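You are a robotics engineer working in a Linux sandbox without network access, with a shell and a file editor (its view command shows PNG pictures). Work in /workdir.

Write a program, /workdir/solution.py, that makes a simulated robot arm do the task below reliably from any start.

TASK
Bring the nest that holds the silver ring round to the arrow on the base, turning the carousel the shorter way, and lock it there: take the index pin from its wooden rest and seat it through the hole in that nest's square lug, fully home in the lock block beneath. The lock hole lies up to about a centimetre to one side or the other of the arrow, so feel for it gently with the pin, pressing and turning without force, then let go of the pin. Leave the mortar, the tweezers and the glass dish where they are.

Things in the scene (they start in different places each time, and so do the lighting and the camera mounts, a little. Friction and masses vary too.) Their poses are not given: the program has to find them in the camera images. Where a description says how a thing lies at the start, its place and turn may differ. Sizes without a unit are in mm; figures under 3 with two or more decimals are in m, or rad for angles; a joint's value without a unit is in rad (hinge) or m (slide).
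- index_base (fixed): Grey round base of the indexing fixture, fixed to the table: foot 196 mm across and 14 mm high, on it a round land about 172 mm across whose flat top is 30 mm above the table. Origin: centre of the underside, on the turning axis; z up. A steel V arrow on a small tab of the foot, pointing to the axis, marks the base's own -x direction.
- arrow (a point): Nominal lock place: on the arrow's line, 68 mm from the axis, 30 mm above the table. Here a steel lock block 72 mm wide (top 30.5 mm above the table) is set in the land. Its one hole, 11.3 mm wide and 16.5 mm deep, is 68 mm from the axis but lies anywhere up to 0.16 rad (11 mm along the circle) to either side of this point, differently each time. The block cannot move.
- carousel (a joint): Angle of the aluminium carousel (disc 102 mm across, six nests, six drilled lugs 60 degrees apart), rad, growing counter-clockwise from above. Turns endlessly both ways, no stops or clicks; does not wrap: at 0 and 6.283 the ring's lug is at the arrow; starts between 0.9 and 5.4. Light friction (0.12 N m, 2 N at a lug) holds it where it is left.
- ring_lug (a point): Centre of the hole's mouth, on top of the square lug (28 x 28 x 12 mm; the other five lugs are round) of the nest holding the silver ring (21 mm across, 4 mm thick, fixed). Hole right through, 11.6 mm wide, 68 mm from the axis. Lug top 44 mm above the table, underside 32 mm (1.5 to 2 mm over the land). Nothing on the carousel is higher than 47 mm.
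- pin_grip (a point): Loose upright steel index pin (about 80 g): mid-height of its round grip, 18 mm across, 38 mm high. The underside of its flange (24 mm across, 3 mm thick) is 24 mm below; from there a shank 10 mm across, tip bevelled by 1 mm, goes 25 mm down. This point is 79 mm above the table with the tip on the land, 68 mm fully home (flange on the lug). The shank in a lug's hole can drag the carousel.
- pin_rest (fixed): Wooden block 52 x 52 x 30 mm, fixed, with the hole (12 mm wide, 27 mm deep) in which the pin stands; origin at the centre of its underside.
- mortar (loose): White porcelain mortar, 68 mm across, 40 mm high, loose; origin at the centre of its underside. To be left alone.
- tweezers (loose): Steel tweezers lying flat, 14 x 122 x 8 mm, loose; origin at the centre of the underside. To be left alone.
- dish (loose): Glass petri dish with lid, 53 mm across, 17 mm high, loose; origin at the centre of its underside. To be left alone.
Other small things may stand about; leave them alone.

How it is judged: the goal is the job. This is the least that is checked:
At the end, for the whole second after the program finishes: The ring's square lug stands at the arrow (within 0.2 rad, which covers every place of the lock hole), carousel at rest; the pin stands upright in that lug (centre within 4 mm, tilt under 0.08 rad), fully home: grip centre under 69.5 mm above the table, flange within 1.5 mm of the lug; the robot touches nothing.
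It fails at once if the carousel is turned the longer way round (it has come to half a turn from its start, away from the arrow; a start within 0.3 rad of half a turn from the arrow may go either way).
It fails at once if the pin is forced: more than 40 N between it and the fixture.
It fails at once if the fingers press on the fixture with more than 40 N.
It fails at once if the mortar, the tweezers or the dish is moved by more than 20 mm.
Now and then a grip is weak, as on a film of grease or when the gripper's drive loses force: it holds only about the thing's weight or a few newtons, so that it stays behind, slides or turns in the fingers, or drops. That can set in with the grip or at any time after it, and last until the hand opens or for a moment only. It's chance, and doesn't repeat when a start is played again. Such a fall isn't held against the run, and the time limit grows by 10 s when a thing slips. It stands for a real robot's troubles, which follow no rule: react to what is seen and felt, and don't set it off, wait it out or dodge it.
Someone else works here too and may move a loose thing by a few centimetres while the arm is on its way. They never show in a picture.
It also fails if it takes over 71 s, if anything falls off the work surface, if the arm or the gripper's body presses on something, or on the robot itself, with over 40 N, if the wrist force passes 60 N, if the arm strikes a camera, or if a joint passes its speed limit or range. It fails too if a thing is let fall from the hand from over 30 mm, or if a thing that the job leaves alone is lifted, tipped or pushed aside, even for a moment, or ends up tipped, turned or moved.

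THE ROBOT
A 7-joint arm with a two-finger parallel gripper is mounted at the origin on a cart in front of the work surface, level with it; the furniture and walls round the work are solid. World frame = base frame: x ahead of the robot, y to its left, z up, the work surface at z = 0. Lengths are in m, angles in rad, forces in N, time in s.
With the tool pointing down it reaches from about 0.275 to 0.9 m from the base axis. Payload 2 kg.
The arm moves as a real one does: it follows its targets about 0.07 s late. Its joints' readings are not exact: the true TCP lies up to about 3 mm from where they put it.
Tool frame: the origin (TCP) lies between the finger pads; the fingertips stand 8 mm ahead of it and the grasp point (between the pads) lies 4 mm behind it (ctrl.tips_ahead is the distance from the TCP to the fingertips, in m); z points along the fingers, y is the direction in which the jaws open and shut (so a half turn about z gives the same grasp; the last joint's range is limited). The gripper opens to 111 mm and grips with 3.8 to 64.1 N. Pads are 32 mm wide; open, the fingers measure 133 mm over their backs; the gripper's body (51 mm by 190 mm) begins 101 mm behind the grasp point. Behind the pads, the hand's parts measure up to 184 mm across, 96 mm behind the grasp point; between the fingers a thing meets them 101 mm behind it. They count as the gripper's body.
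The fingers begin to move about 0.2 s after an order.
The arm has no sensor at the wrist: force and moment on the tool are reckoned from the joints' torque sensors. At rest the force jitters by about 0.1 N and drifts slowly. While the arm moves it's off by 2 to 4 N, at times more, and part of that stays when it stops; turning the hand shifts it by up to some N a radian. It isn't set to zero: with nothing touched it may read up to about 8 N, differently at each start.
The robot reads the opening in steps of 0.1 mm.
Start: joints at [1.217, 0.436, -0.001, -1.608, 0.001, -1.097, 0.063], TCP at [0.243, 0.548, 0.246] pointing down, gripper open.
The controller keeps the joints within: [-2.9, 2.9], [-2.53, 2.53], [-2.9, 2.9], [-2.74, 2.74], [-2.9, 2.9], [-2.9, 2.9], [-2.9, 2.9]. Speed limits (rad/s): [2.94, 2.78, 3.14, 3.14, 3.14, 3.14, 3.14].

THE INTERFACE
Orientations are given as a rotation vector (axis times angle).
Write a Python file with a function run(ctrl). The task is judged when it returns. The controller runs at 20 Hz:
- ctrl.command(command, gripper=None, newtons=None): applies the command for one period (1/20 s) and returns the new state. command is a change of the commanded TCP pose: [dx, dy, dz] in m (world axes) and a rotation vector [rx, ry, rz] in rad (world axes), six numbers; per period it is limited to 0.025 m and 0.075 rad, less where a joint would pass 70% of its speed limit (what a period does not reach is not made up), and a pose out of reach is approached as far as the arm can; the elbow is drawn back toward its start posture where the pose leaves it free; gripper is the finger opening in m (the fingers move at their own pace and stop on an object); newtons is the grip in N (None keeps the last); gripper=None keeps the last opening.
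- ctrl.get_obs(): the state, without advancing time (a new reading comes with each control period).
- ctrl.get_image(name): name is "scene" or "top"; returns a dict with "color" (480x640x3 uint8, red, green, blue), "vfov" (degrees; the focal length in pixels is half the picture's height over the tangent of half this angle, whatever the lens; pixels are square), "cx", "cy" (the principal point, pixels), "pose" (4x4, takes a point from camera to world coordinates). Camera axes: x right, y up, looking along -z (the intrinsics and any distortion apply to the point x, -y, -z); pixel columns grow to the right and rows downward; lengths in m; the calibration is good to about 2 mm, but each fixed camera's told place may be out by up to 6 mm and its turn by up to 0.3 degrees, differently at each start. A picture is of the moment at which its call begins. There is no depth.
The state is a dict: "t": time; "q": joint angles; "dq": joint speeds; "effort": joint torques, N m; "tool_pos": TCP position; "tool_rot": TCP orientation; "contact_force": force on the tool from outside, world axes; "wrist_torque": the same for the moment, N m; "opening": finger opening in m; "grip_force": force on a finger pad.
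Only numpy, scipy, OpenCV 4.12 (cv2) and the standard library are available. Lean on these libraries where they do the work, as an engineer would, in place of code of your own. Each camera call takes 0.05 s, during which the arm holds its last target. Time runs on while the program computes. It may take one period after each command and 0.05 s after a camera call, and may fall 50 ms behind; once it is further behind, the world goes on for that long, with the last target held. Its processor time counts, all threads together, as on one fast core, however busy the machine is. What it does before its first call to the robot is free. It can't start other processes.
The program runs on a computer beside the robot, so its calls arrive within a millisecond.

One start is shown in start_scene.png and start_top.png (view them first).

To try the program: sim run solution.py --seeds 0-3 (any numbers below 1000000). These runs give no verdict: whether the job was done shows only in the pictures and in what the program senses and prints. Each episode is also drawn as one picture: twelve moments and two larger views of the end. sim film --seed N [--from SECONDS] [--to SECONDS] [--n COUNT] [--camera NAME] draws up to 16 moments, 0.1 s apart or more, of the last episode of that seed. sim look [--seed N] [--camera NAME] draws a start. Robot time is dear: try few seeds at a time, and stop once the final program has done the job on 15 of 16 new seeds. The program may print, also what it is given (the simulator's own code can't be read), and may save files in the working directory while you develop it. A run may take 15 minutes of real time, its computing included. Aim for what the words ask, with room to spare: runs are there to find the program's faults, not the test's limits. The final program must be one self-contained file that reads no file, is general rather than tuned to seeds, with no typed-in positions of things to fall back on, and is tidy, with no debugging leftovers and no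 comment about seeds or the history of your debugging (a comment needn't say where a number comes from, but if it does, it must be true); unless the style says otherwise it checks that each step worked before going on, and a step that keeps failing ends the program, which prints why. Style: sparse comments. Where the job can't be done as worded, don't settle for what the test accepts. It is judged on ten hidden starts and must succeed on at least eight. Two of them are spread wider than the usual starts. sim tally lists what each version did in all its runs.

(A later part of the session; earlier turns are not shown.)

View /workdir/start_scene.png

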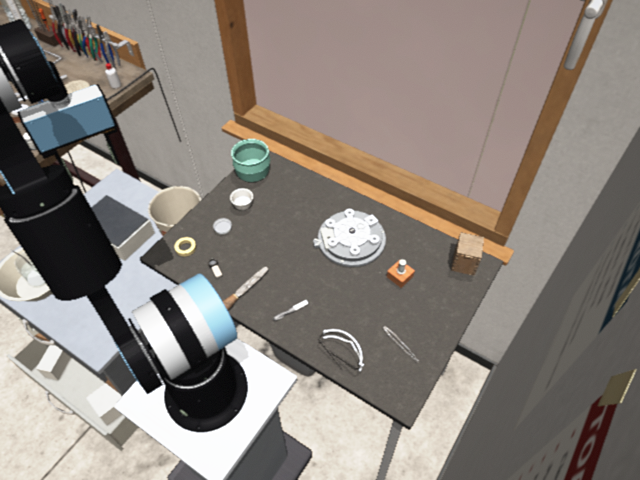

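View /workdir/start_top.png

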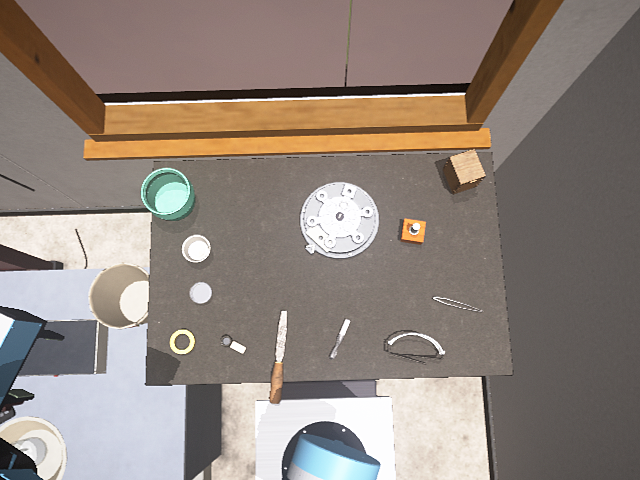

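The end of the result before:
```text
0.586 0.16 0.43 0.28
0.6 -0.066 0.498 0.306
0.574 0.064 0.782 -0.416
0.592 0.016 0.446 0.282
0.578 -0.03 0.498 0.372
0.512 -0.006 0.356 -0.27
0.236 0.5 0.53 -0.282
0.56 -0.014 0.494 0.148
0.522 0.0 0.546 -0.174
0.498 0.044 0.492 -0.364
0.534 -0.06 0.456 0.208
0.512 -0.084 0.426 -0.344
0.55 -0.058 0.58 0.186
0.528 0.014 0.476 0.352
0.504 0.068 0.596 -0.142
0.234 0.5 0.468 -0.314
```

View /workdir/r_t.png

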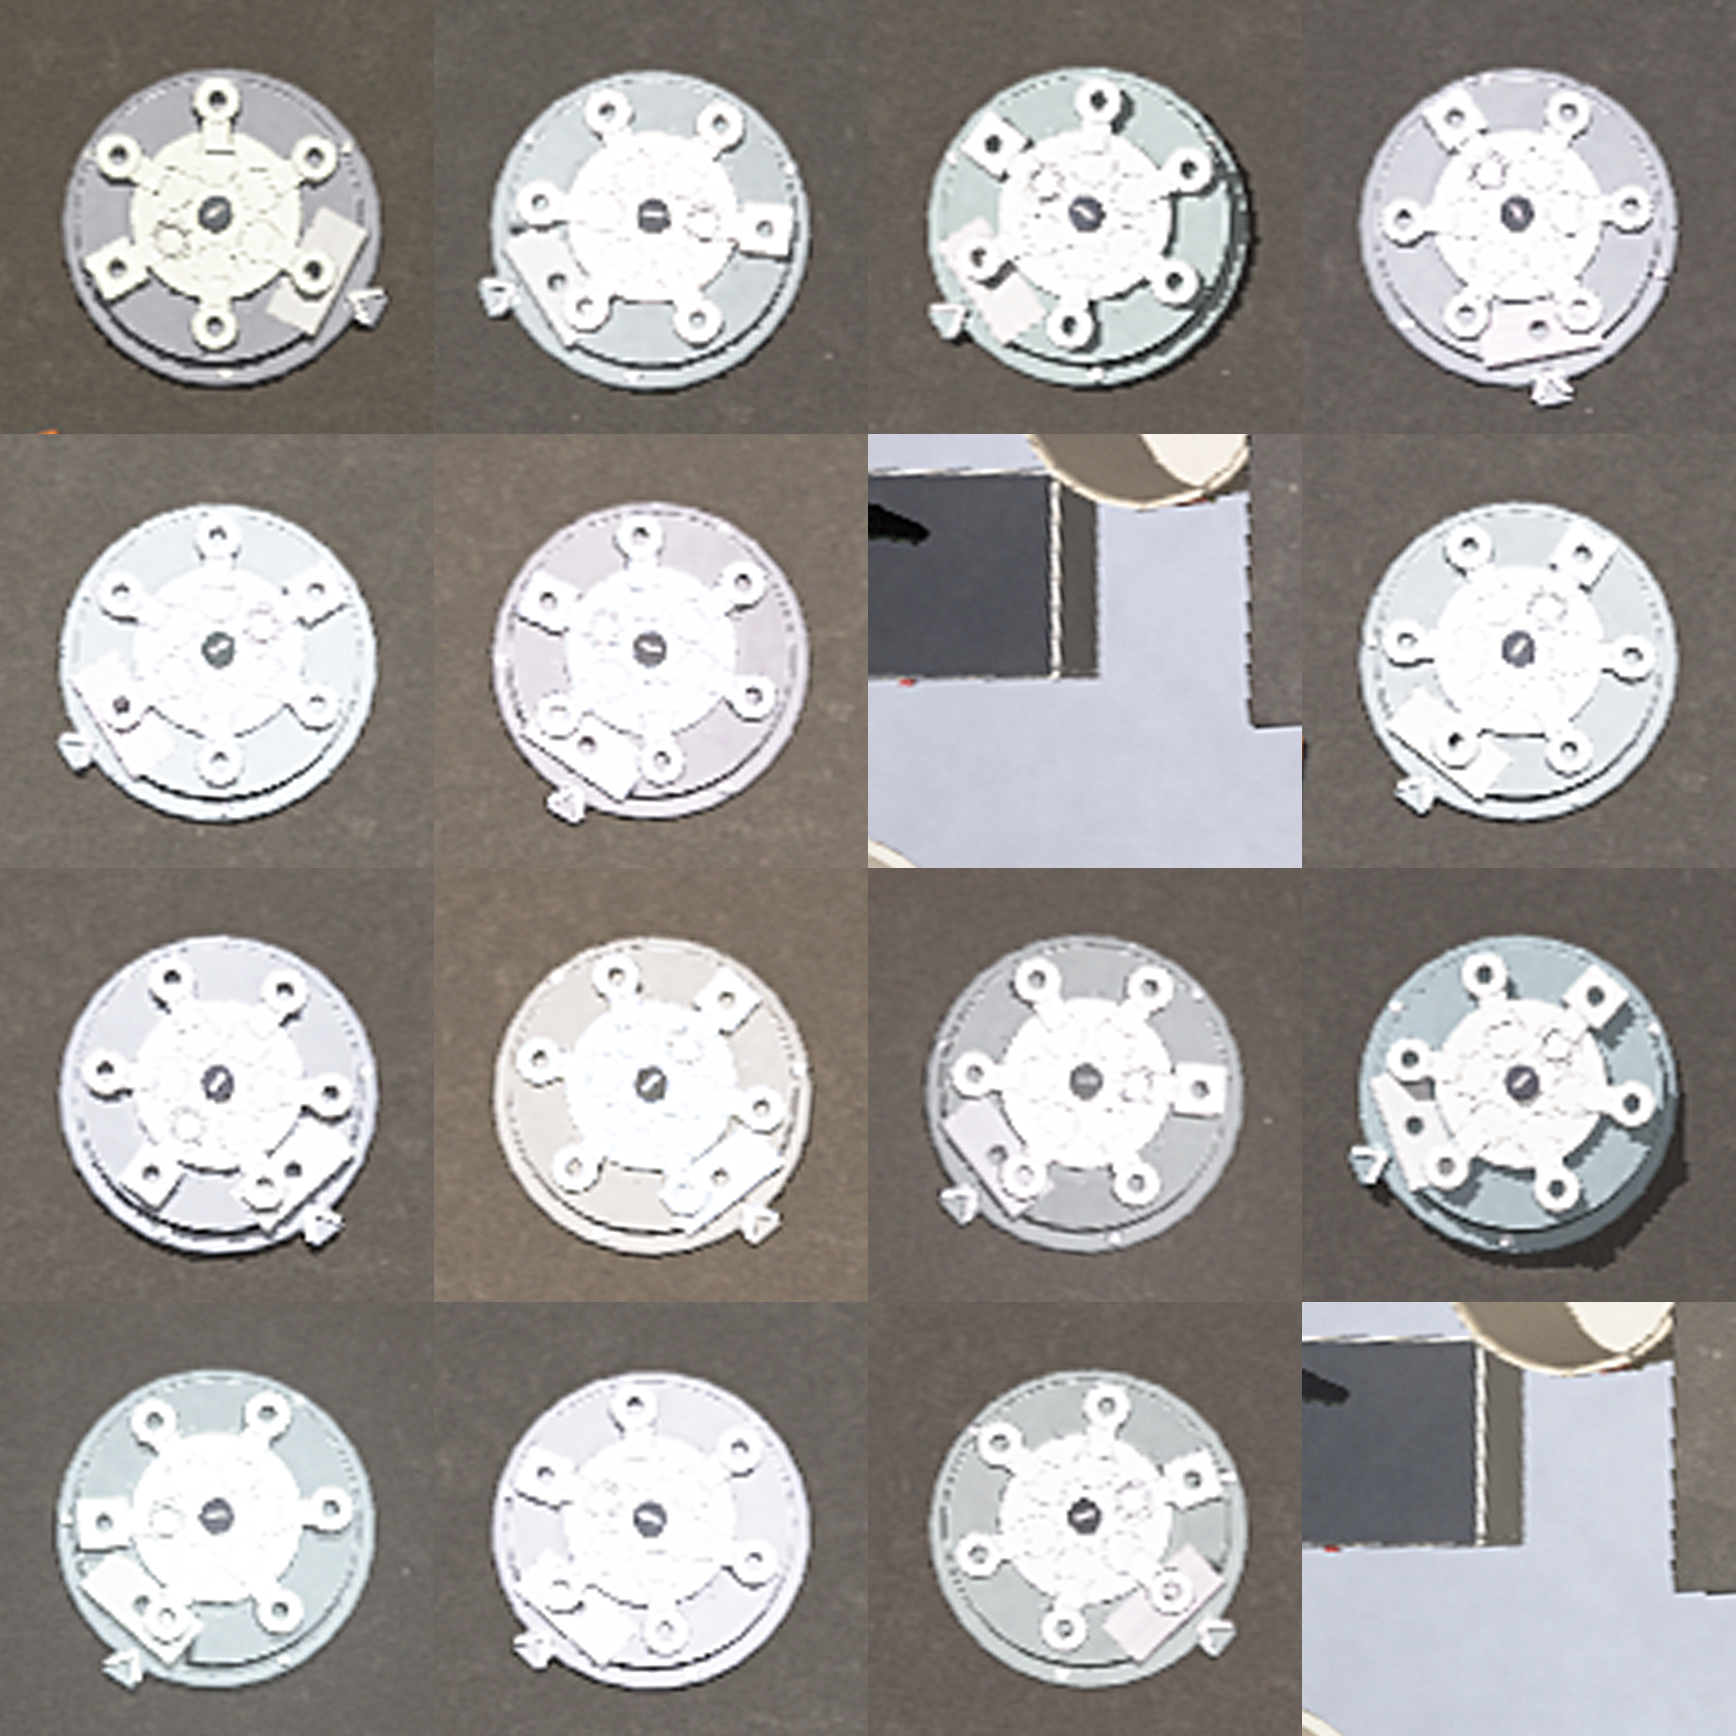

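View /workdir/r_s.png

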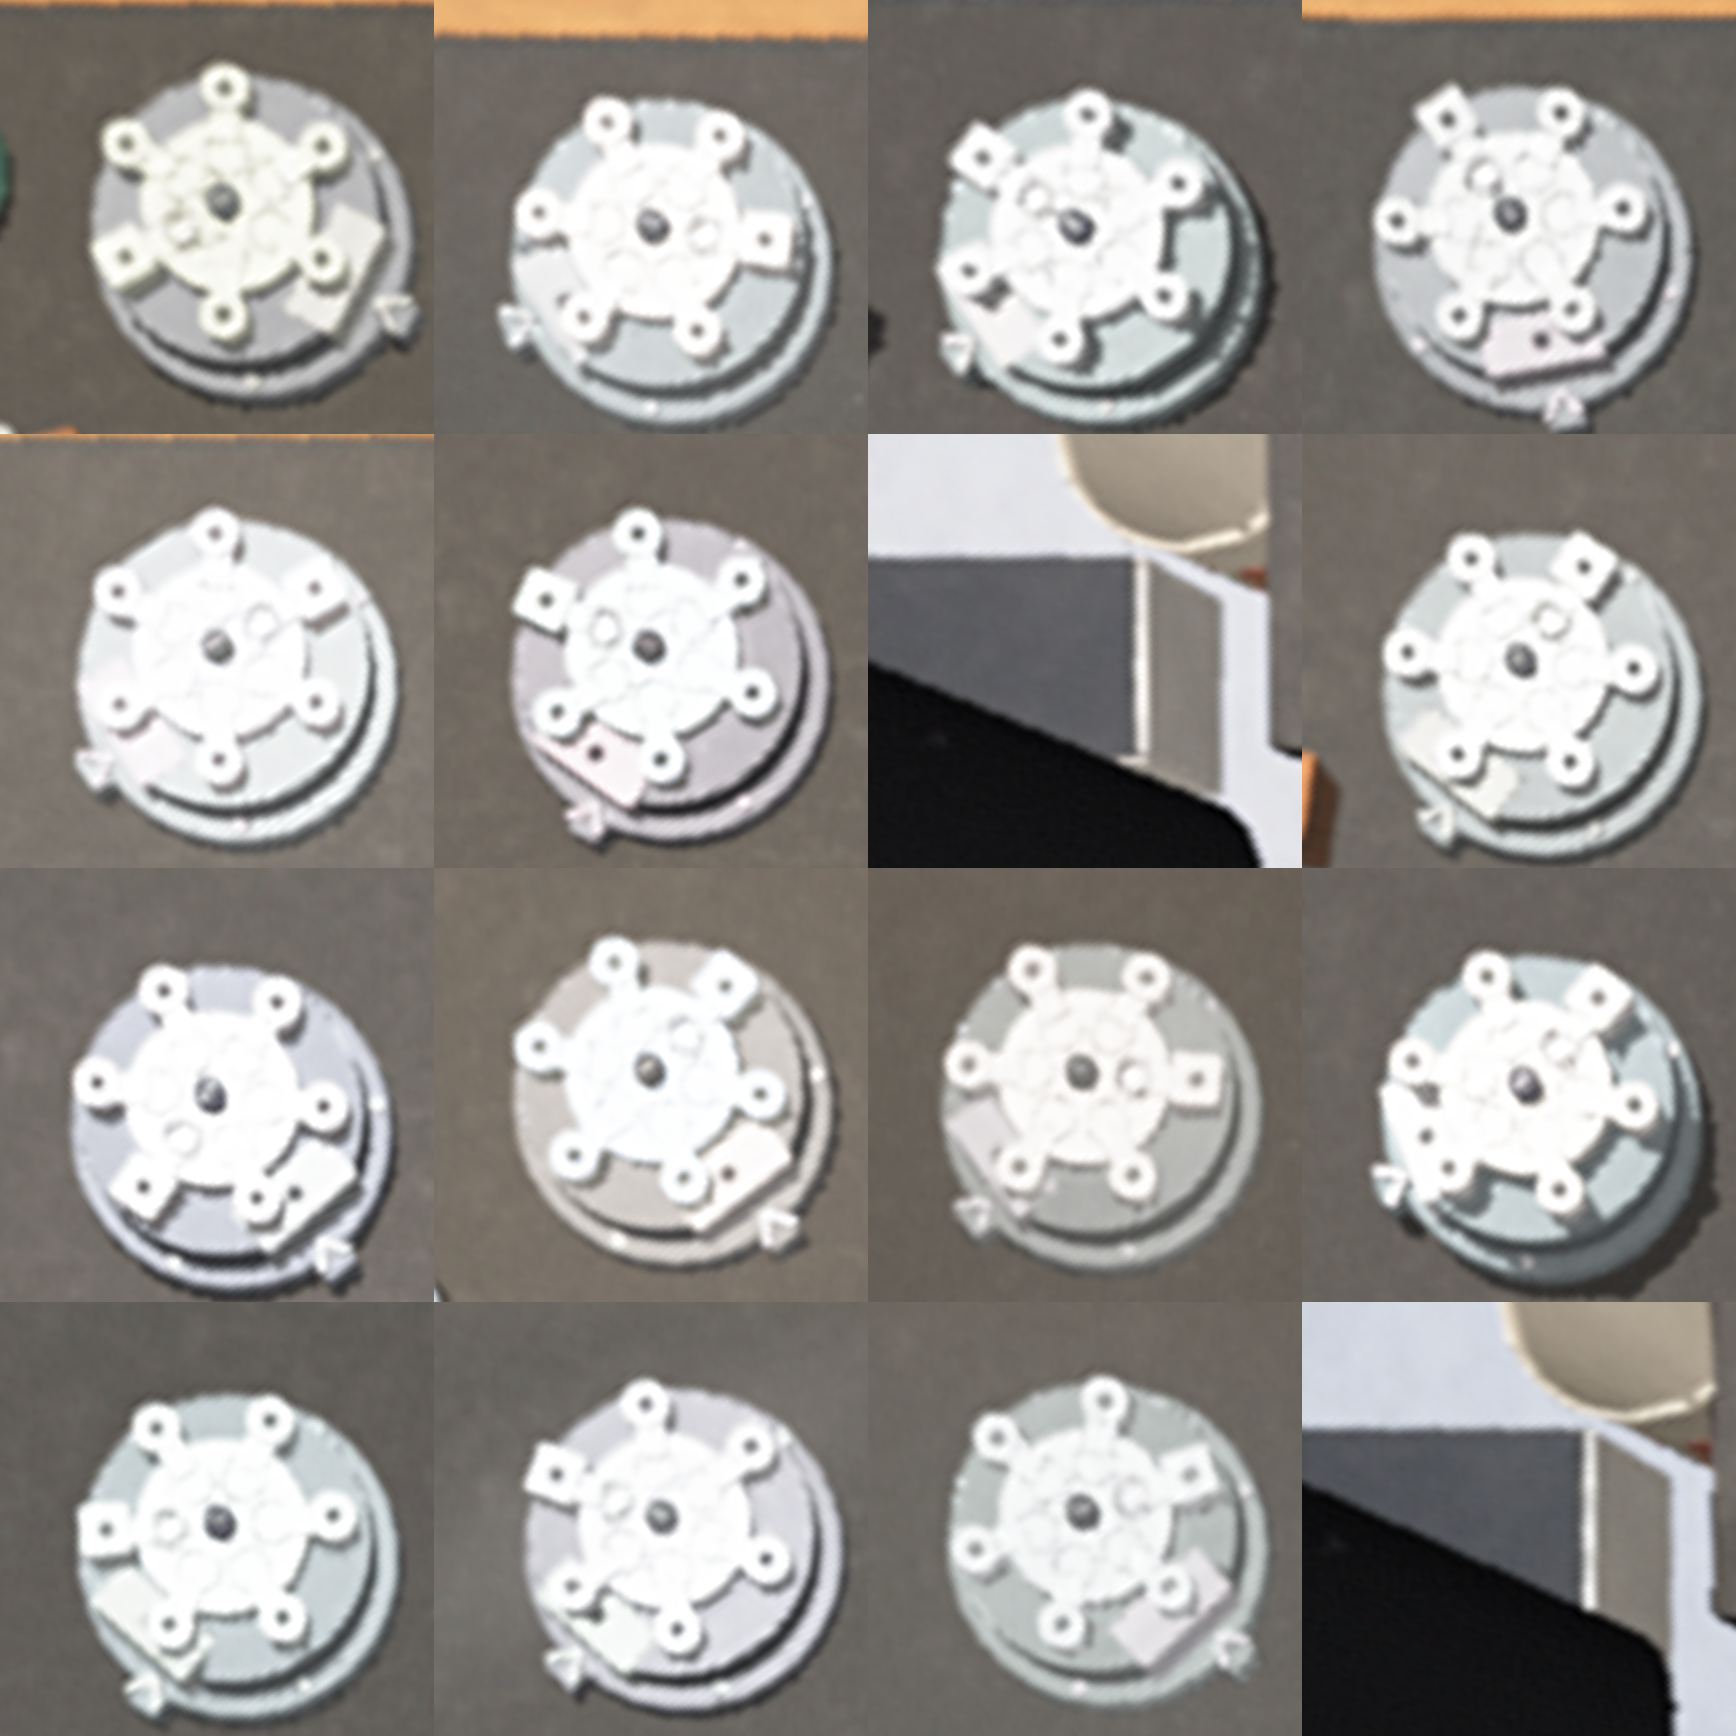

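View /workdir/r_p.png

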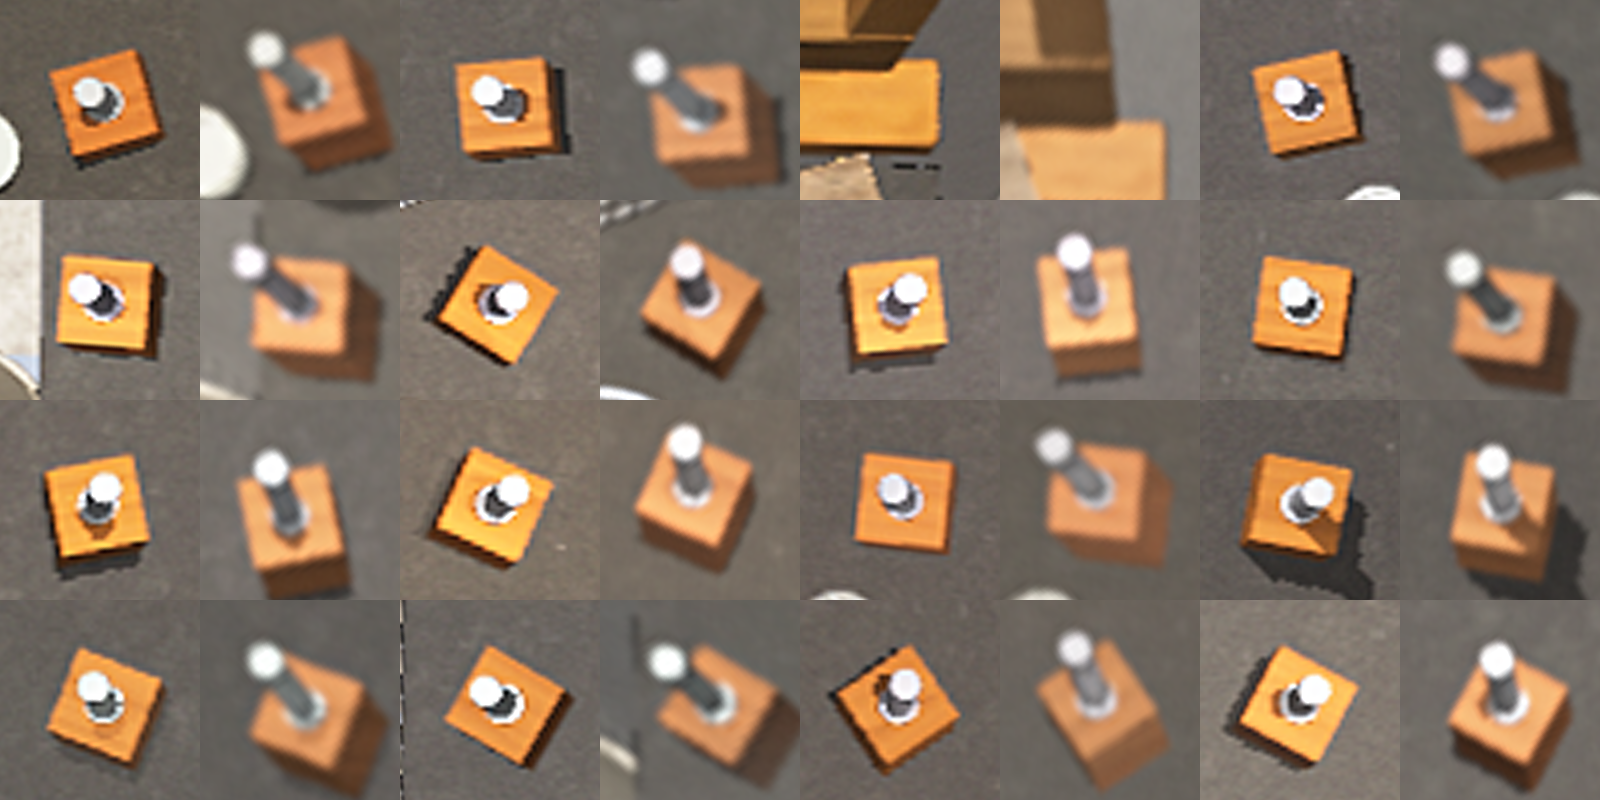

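```bash
cd /workdir; cat > p_vision.py <<'E'
"""Index the carousel's ring nest to the arrow and lock it with the index pin."""
import cv2
import numpy as np
from scipy.ndimage import gaussian_filter, gaussian_filter1d, map_coordinates
from scipy.optimize import least_squares, minimize
from scipy.spatial.transform import Rotation

MM = 1e-3
LUG_CIRCLE, LUG_HALF, LUG_TOP = 68 * MM, 14 * MM, 44 * MM
FOOT_TOP, LAND_TOP, REST_TOP = 14 * MM, 30 * MM, 30 * MM
SHANK_RADIUS, SHANK_LENGTH = 5 * MM, 25 * MM
GRIP_WIDTH, FLANGE_THICK, HEAD_HEIGHT = 18 * MM, 3 * MM, 43 * MM
BENCH_MIDDLE, BENCH_HALF = np.array([0.5, 0.0]), 0.52
CIRCLE = np.linspace(0, 2 * np.pi, 36, endpoint=False)


class Failure(Exception):
    pass


def unit(angle):
    return np.stack([np.cos(angle), np.sin(angle)], -1)


def wrap(angle):
    return (angle + np.pi) % (2 * np.pi) - np.pi


def bearing(v):
    return np.arctan2(v[1], v[0])


def at_height(xy, z):
    xy = np.asarray(xy, float)
    return np.concatenate([xy, np.full(xy.shape[:-1] + (1,), z)], -1)


# ---------------------------------------------------------------- vision

class View:
    def __init__(self, ctrl, name, frames=2):
        shots = [ctrl.get_image(name) for _ in range(frames)]
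        shot = shots[0]
        self.color = np.mean([s["color"] for s in shots], 0, dtype=np.float32) / 255
        self.white = self.color.min(2)
        self.pose = np.array(shot["pose"], float)
        self.focal = len(self.color) / 2 / np.tan(np.radians(shot["vfov"]) / 2)
        self.middle = np.array([shot["cx"], shot["cy"]])

    def project(self, points, error=np.zeros(6)):
        turn = Rotation.from_rotvec(error[3:]).as_matrix() @ self.pose[:3, :3]
        p = (points - self.pose[:3, 3] - error[:3]) @ turn
        return self.middle + self.focal * p[..., :2] * [-1, 1] / p[..., 2:]

    def plan(self, middle, z, half, step, image=None):
        return Plan(self, self.white if image is None else image, middle, z, half, step)


class Plan:
    """A picture resampled on a level plane: rows run along x, columns along y."""

    def __init__(self, view, image, middle, z, half, step):
        n = int(round(half / step))
        self.step, self.corner = step, np.asarray(middle) - n * step
        cells = np.moveaxis(np.mgrid[:2 * n + 1, :2 * n + 1], 0, -1)
        uv = view.project(at_height(self.place(cells), z)).astype(np.float32)
        self.image = cv2.remap(image, uv, None, cv2.INTER_CUBIC)

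    def place(self, cell):
        return self.corner + self.step * np.asarray(cell)

    def peak(self, score):
        return self.place(np.unravel_index(score.argmax(), score.shape)), score.max()

    def sample(self, xy, image=None):
        cells = np.moveaxis((xy - self.corner) / self.step, -1, 0)
        return map_coordinates(self.image if image is None else image, cells, order=1, mode="nearest")

    def annulus(self, inner, outer):
        n = int(outer / self.step)
        r = np.hypot(*np.mgrid[-n:n + 1, -n:n + 1]) * self.step
        kernel = ((r >= inner) & (r <= outer)).astype(np.float32)
        return cv2.filter2D(self.image, -1, kernel / kernel.sum())


def climb(score, start, scale):
    n = len(start)
    best = minimize(lambda d: -score(start + d * scale), np.zeros(n), method="Nelder-Mead",
                    options=dict(initial_simplex=np.eye(n + 1, n, -1), xatol=0.03, fatol=1e-3))
    return start + best.x * scale, -best.fun


def find_hub(view):
    """Rough axis of the fixture: a dark hub in a bright disc on the dark bench."""
    plan = view.plan(BENCH_MIDDLE, LUG_TOP, BENCH_HALF, 2 * MM)
    disc = plan.annulus(15 * MM, 48 * MM)
    hub = disc - plan.annulus(0, 8 * MM)
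    rim = disc - plan.annulus(105 * MM, 120 * MM)
    return plan.peak(np.minimum(hub, rim))


def fit_carousel(view, guess):
    """Axis and angle (of any one lug) from the hub and the six lug holes."""
    plan = view.plan(guess, LUG_TOP, 0.125, MM)
    hub = plan.annulus(12 * MM, 20 * MM) - plan.annulus(0, 8 * MM)
    hub[np.hypot(*(np.indices(hub.shape) - len(hub) // 2)) > 30] = -1
    axis, _ = plan.peak(hub)
    holes = plan.annulus(7 * MM, 10.5 * MM) - plan.annulus(0, 5.5 * MM)
    holes = gaussian_filter(holes, 0.7)
    lugs = np.arange(6) * np.pi / 3

    def score(p):
        seen = plan.sample(p[:2] + LUG_CIRCLE * unit(p[2] + lugs), holes)
        return np.sqrt(np.maximum(seen, 0) + 0.01).mean() + 0.5 * plan.sample(p[None, :2], hub)[0]

    angle = max(np.radians(np.arange(60)), key=lambda a: score(np.append(axis, a)))
    p, quality = climb(score, np.append(axis, angle), np.array([MM, MM, 0.015]))
    return p[:2], p[2], quality


def squareness(view, axis, angle):
    """For each of the six lugs, the evidence of square corners and of a ring in its nest."""
    plan = view.plan(axis, LUG_TOP, 0.1, MM)
    along = np.array([-13, -11, -9, 9, 11, 13]) * MM
    ends = np.ones(len(along))
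    normals = np.concatenate([np.outer(ends, n) for n in ([1, 0], [0, 1], [0, -1])])
    outline = [LUG_CIRCLE, 0] + LUG_HALF * normals + np.tile(along, 3)[:, None] * normals[:, ::-1]
    nest = np.array([32 * MM, 0])
    scores = []
    for a in angle + np.arange(6) * np.pi / 3:
        frame = np.array([unit(a), unit(a + np.pi / 2)])

        def level(points):
            return plan.sample(axis + points @ frame)

        corners = level(outline - 2.5 * MM * normals) - level(outline + 2 * MM * normals)
        ring = np.median(level(nest + 4 * MM * unit(CIRCLE))) - level(nest + 10 * MM * unit(CIRCLE))
        scores.append([np.sort(corners)[:12].mean(), ring.mean()])
    return np.array(scores)


def find_arrow(view, axis):
    """Bearing of the bright tab that sticks out of the foot."""
    plan = view.plan(axis, FOOT_TOP, 0.14, MM)
    angles = np.radians(np.arange(0, 360, 0.5))

    def band(inner, outer):
        radii = np.arange(inner, outer)[:, None, None] * MM
        return plan.sample(axis + radii * unit(angles)).mean(0)

    tab = band(103, 112) - band(123, 130)
    score = gaussian_filter1d(tab, 8, mode="wrap") - gaussian_filter1d(tab, 24, mode="wrap")
    return angles[score.argmax()], score.max()


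def find_rest(view):
    """Rough place of the orange block that has the pin's bright head over its middle."""
    red, _, blue = np.moveaxis(view.color, -1, 0)
    orange = np.clip(2 * (red - blue) / (red + 0.15) - 0.3, 0, 1)
    wood = view.plan(BENCH_MIDDLE, REST_TOP, BENCH_HALF, 2 * MM, orange)
    head = view.plan(BENCH_MIDDLE, REST_TOP + HEAD_HEIGHT, BENCH_HALF, 2 * MM)
    block = wood.annulus(15 * MM, 25 * MM) - wood.annulus(42 * MM, 52 * MM)
    bright = head.annulus(0, 8 * MM) - head.annulus(11 * MM, 17 * MM)
    return wood.peak(np.minimum(block, bright))


def fit_pin_head(view, guess, z):
    plan = view.plan(guess, z, 0.04, MM)
    blob = plan.annulus(0, 8 * MM) - plan.annulus(11 * MM, 15 * MM)
    blob[np.hypot(*(np.indices(blob.shape) - len(blob) // 2)) > 25] = -1
    rays = unit(CIRCLE)

    def score(xy):
        step = plan.sample(xy + 7 * MM * rays) - plan.sample(xy + 11 * MM * rays)
        return np.sqrt(np.maximum(step, 0) + 0.01).mean()

    return climb(score, plan.peak(blob)[0], MM)
E
cat > tv.py <<'E'
import pickle,glob,time
from p_vision import *
class C:
    def __init__(s,d): s.d=d;s.i=0
    def get_image(s,n): s.i+=1; return s.d[n][s.i%2]
np.set_printoptions(precision=3,suppress=True,linewidth=200)
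ims=[]
for f in sorted(glob.glob('data/g_*')):
    c=C(pickle.load(open(f,'rb'))); t0=time.process_time()
    V=[View(c,n) for n in('top','scene')]
    h,hq=find_hub(V[0]); r,rq=find_rest(V[0])
    F=[fit_carousel(v,h) for v in V]; P=[fit_pin_head(v,r,.073) for v in V]
    a1=F[0][1]+wrap(6*(F[1][1]-F[0][1]))/6
    S=[squareness(V[0],F[0][0],F[0][1]),squareness(V[1],F[1][0],a1)]
    A=[find_arrow(v,f[0]) for v,f in zip(V,F)]
    print(h,'%.2f'%hq,r,'%.2f'%rq,'q',np.array([F[0][2],F[1][2],P[0][1],P[1][1],A[0][1],A[1][1]]),'dF',((F[1][0]-F[0][0])*1e3).round(1),'dP',((P[1][0]-P[0][0])*1e3).round(1),'da %.3f %.3f'%(a1-F[0][1],A[1][0]-A[0][0]),'t%.2f'%(time.process_time()-t0))
    out=[]
    for s in (S[0][:,0],S[0][:,1],S[1][:,0],S[1][:,1]): o=np.argsort(-s); out.append('%d %.3f/%.3f'%(o[0],s[o[0]],s[o[1]]))
    print('      ',out)
    k=(S[0]+S[1]).sum(1).argmax()
    for v,f,a,ar in zip(V,F,(F[0][1],a1),A):
        p=v.plan(f[0],LUG_TOP,.125,.0008,v.color); im=np.ascontiguousarray((p.image[...,::-1].clip(0,1)*255).astype('u1'))
        def ci(xy,r,col): cv2.circle(im,tuple(((xy-p.corner)/p.step*16).astype(int)[::-1].tolist()),int(r/p.step*16),col,1,cv2.LINE_AA,4)
        for i in range(6): ci(f[0]+.068*unit(a+i*np.pi/3),.0058,(0,0,255) if i==k else (0,200,0))
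        ci(f[0],.009,(0,200,0))
        ims.append(im)
ims=ims[-32:]
cv2.imwrite('z.png',np.vstack([np.hstack(ims[i:i+6]) for i in range(0,30,6)]))
E
python3 tv.py
```

View /workdir/z.png

```text
[0.584 0.162] 0.42 [0.428 0.278] 0.64 q [0.899 0.728 0.831 0.602 0.18  0.223] dF [ 6.6 -4.8] dP [ 5.6 -5.9] da 0.005 -3.281 t1.77
       ['1 0.345/-0.101', '1 0.174/0.051', '1 0.152/0.081', '1 0.104/0.048']
[ 0.602 -0.068] 0.45 [0.494 0.304] 0.63 q [0.763 0.681 0.824 0.622 0.238 0.228] dF [-7.5  0. ] dP [-6.1  0.7] da -0.001 -1.553 t0.89
       ['4 0.269/-0.143', '4 0.095/0.011', '4 0.144/0.104', '4 0.085/0.023']
[0.576 0.06 ] 0.47 [0.538 0.252] 0.65 q [0.947 0.741 0.816 0.66  0.232 0.259] dF [-8.7  5.6] dP [-7.9  5. ] da -0.003 -1.318 t0.86
       ['0 0.169/-0.046', '0 0.090/0.026', '0 0.158/0.111', '0 0.050/0.028']
[0.594 0.018] 0.48 [0.444 0.28 ] 0.64 q [0.778 0.794 0.813 0.618 0.243 0.254] dF [-1.6  4. ] dP [-2.2  2.1] da -0.000 -2.758 t0.90
       ['0 0.146/-0.155', '0 0.128/0.022', '0 0.163/0.096', '0 0.061/0.037']
[ 0.576 -0.03 ] 0.40 [0.496 0.37 ] 0.64 q [0.712 0.662 0.862 0.599 0.229 0.208] dF [0.  0.8] dP [-3.2  1.4] da 0.003 -0.017 t1.15
       ['5 0.057/-0.113', '5 0.037/0.010', '1 0.077/0.070', '5 0.080/0.011']
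[ 0.514 -0.006] 0.41 [ 0.354 -0.27 ] 0.66 q [0.711 0.818 0.848 0.714 0.224 0.187] dF [0.5 0.8] dP [ 2.  -1.9] da 0.011 -0.009 t1.03
       ['1 0.182/-0.144', '1 0.042/0.011', '1 0.231/0.076', '1 0.056/0.018']
[ 0.554 -0.01 ] 0.33 [ 0.526 -0.28 ] 0.59 q [0.695 0.663 0.824 0.661 0.216 0.201] dF [2.7 6.1] dP [2.6 5.1] da -0.001 -0.009 t0.83
       ['5 0.055/-0.078', '5 0.040/0.014', '5 0.128/0.082', '5 0.052/0.011']
[ 0.56  -0.012] 0.41 [0.49  0.148] 0.61 q [0.784 0.786 0.826 0.635 0.232 0.222] dF [-7.9 -1. ] dP [-6.8 -2.1] da -0.002 -2.016 t0.85
       ['5 0.058/-0.175', '5 0.065/0.012', '5 0.185/0.112', '5 0.095/0.020']
[0.52 0.  ] 0.40 [ 0.542 -0.172] 0.65 q [0.823 0.719 0.818 0.674 0.23  0.249] dF [-8.2  4.5] dP [-8.5  2.9] da 0.002 0.009 t0.81
       ['2 0.169/-0.130', '2 0.099/0.010', '2 0.166/0.157', '2 0.064/0.010']
[0.496 0.044] 0.39 [ 0.488 -0.36 ] 0.64 q [0.66  0.684 0.857 0.687 0.228 0.195] dF [7.2 0.1] dP [ 8.6 -0. ] da 0.006 -3.438 t1.01
       ['5 0.125/-0.104', '5 0.045/0.009', '1 0.132/0.105', '5 0.063/0.013']
[ 0.538 -0.06 ] 0.43 [0.456 0.206] 0.54 q [0.755 0.707 0.787 0.595 0.174 0.203] dF [5.  2.9] dP [4.9 3.2] da 0.001 -1.833 t1.32
       ['4 0.203/-0.101', '4 0.092/0.014', '4 0.162/0.098', '4 0.144/0.022']
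[ 0.51  -0.086] 0.48 [ 0.424 -0.344] 0.65 q [0.944 0.503 0.825 0.7   0.181 0.247] dF [-8.2 -7.7] dP [-0.9 -1.7] da -0.168 -0.087 t0.94
       ['5 0.250/-0.068', '5 0.032/0.019', '0 0.008/-0.014', '0 0.017/0.013']
[ 0.554 -0.058] 0.40 [0.576 0.184] 0.61 q [0.75  0.776 0.83  0.643 0.211 0.219] dF [-5.  -1.8] dP [-5.1 -2.5] da 0.000 -2.007 t0.80
       ['1 0.210/-0.091', '1 0.068/0.006', '1 0.149/0.135', '1 0.095/0.013']
[0.53  0.016] 0.37 [0.474 0.348] 0.67 q [0.635 0.717 0.876 0.652 0.248 0.19 ] dF [-0.3 -7.2] dP [-1.5 -8.9] da 0.005 -0.009 t0.84
       ['1 0.100/-0.099', '1 0.034/0.017', '1 0.202/0.051', '1 0.049/0.017']
[0.508 0.068] 0.48 [ 0.594 -0.14 ] 0.65 q [0.784 0.681 0.843 0.604 0.203 0.201] dF [2.6 1.3] dP [ 1.6 -0.3] da -0.005 -3.203 t0.83
       ['4 0.237/-0.083', '4 0.113/0.008', '4 0.135/0.096', '4 0.087/0.031']
[ 0.516 -0.03 ] 0.30 [ 0.466 -0.312] 0.60 q [0.634 0.733 0.811 0.697 0.179 0.228] dF [-0.1 -5.7] dP [-2.2 -6.2] da -0.003 -1.772 t0.84
       ['0 0.111/-0.137', '0 0.023/0.010', '0 0.203/0.093', '0 0.043/0.017']
```

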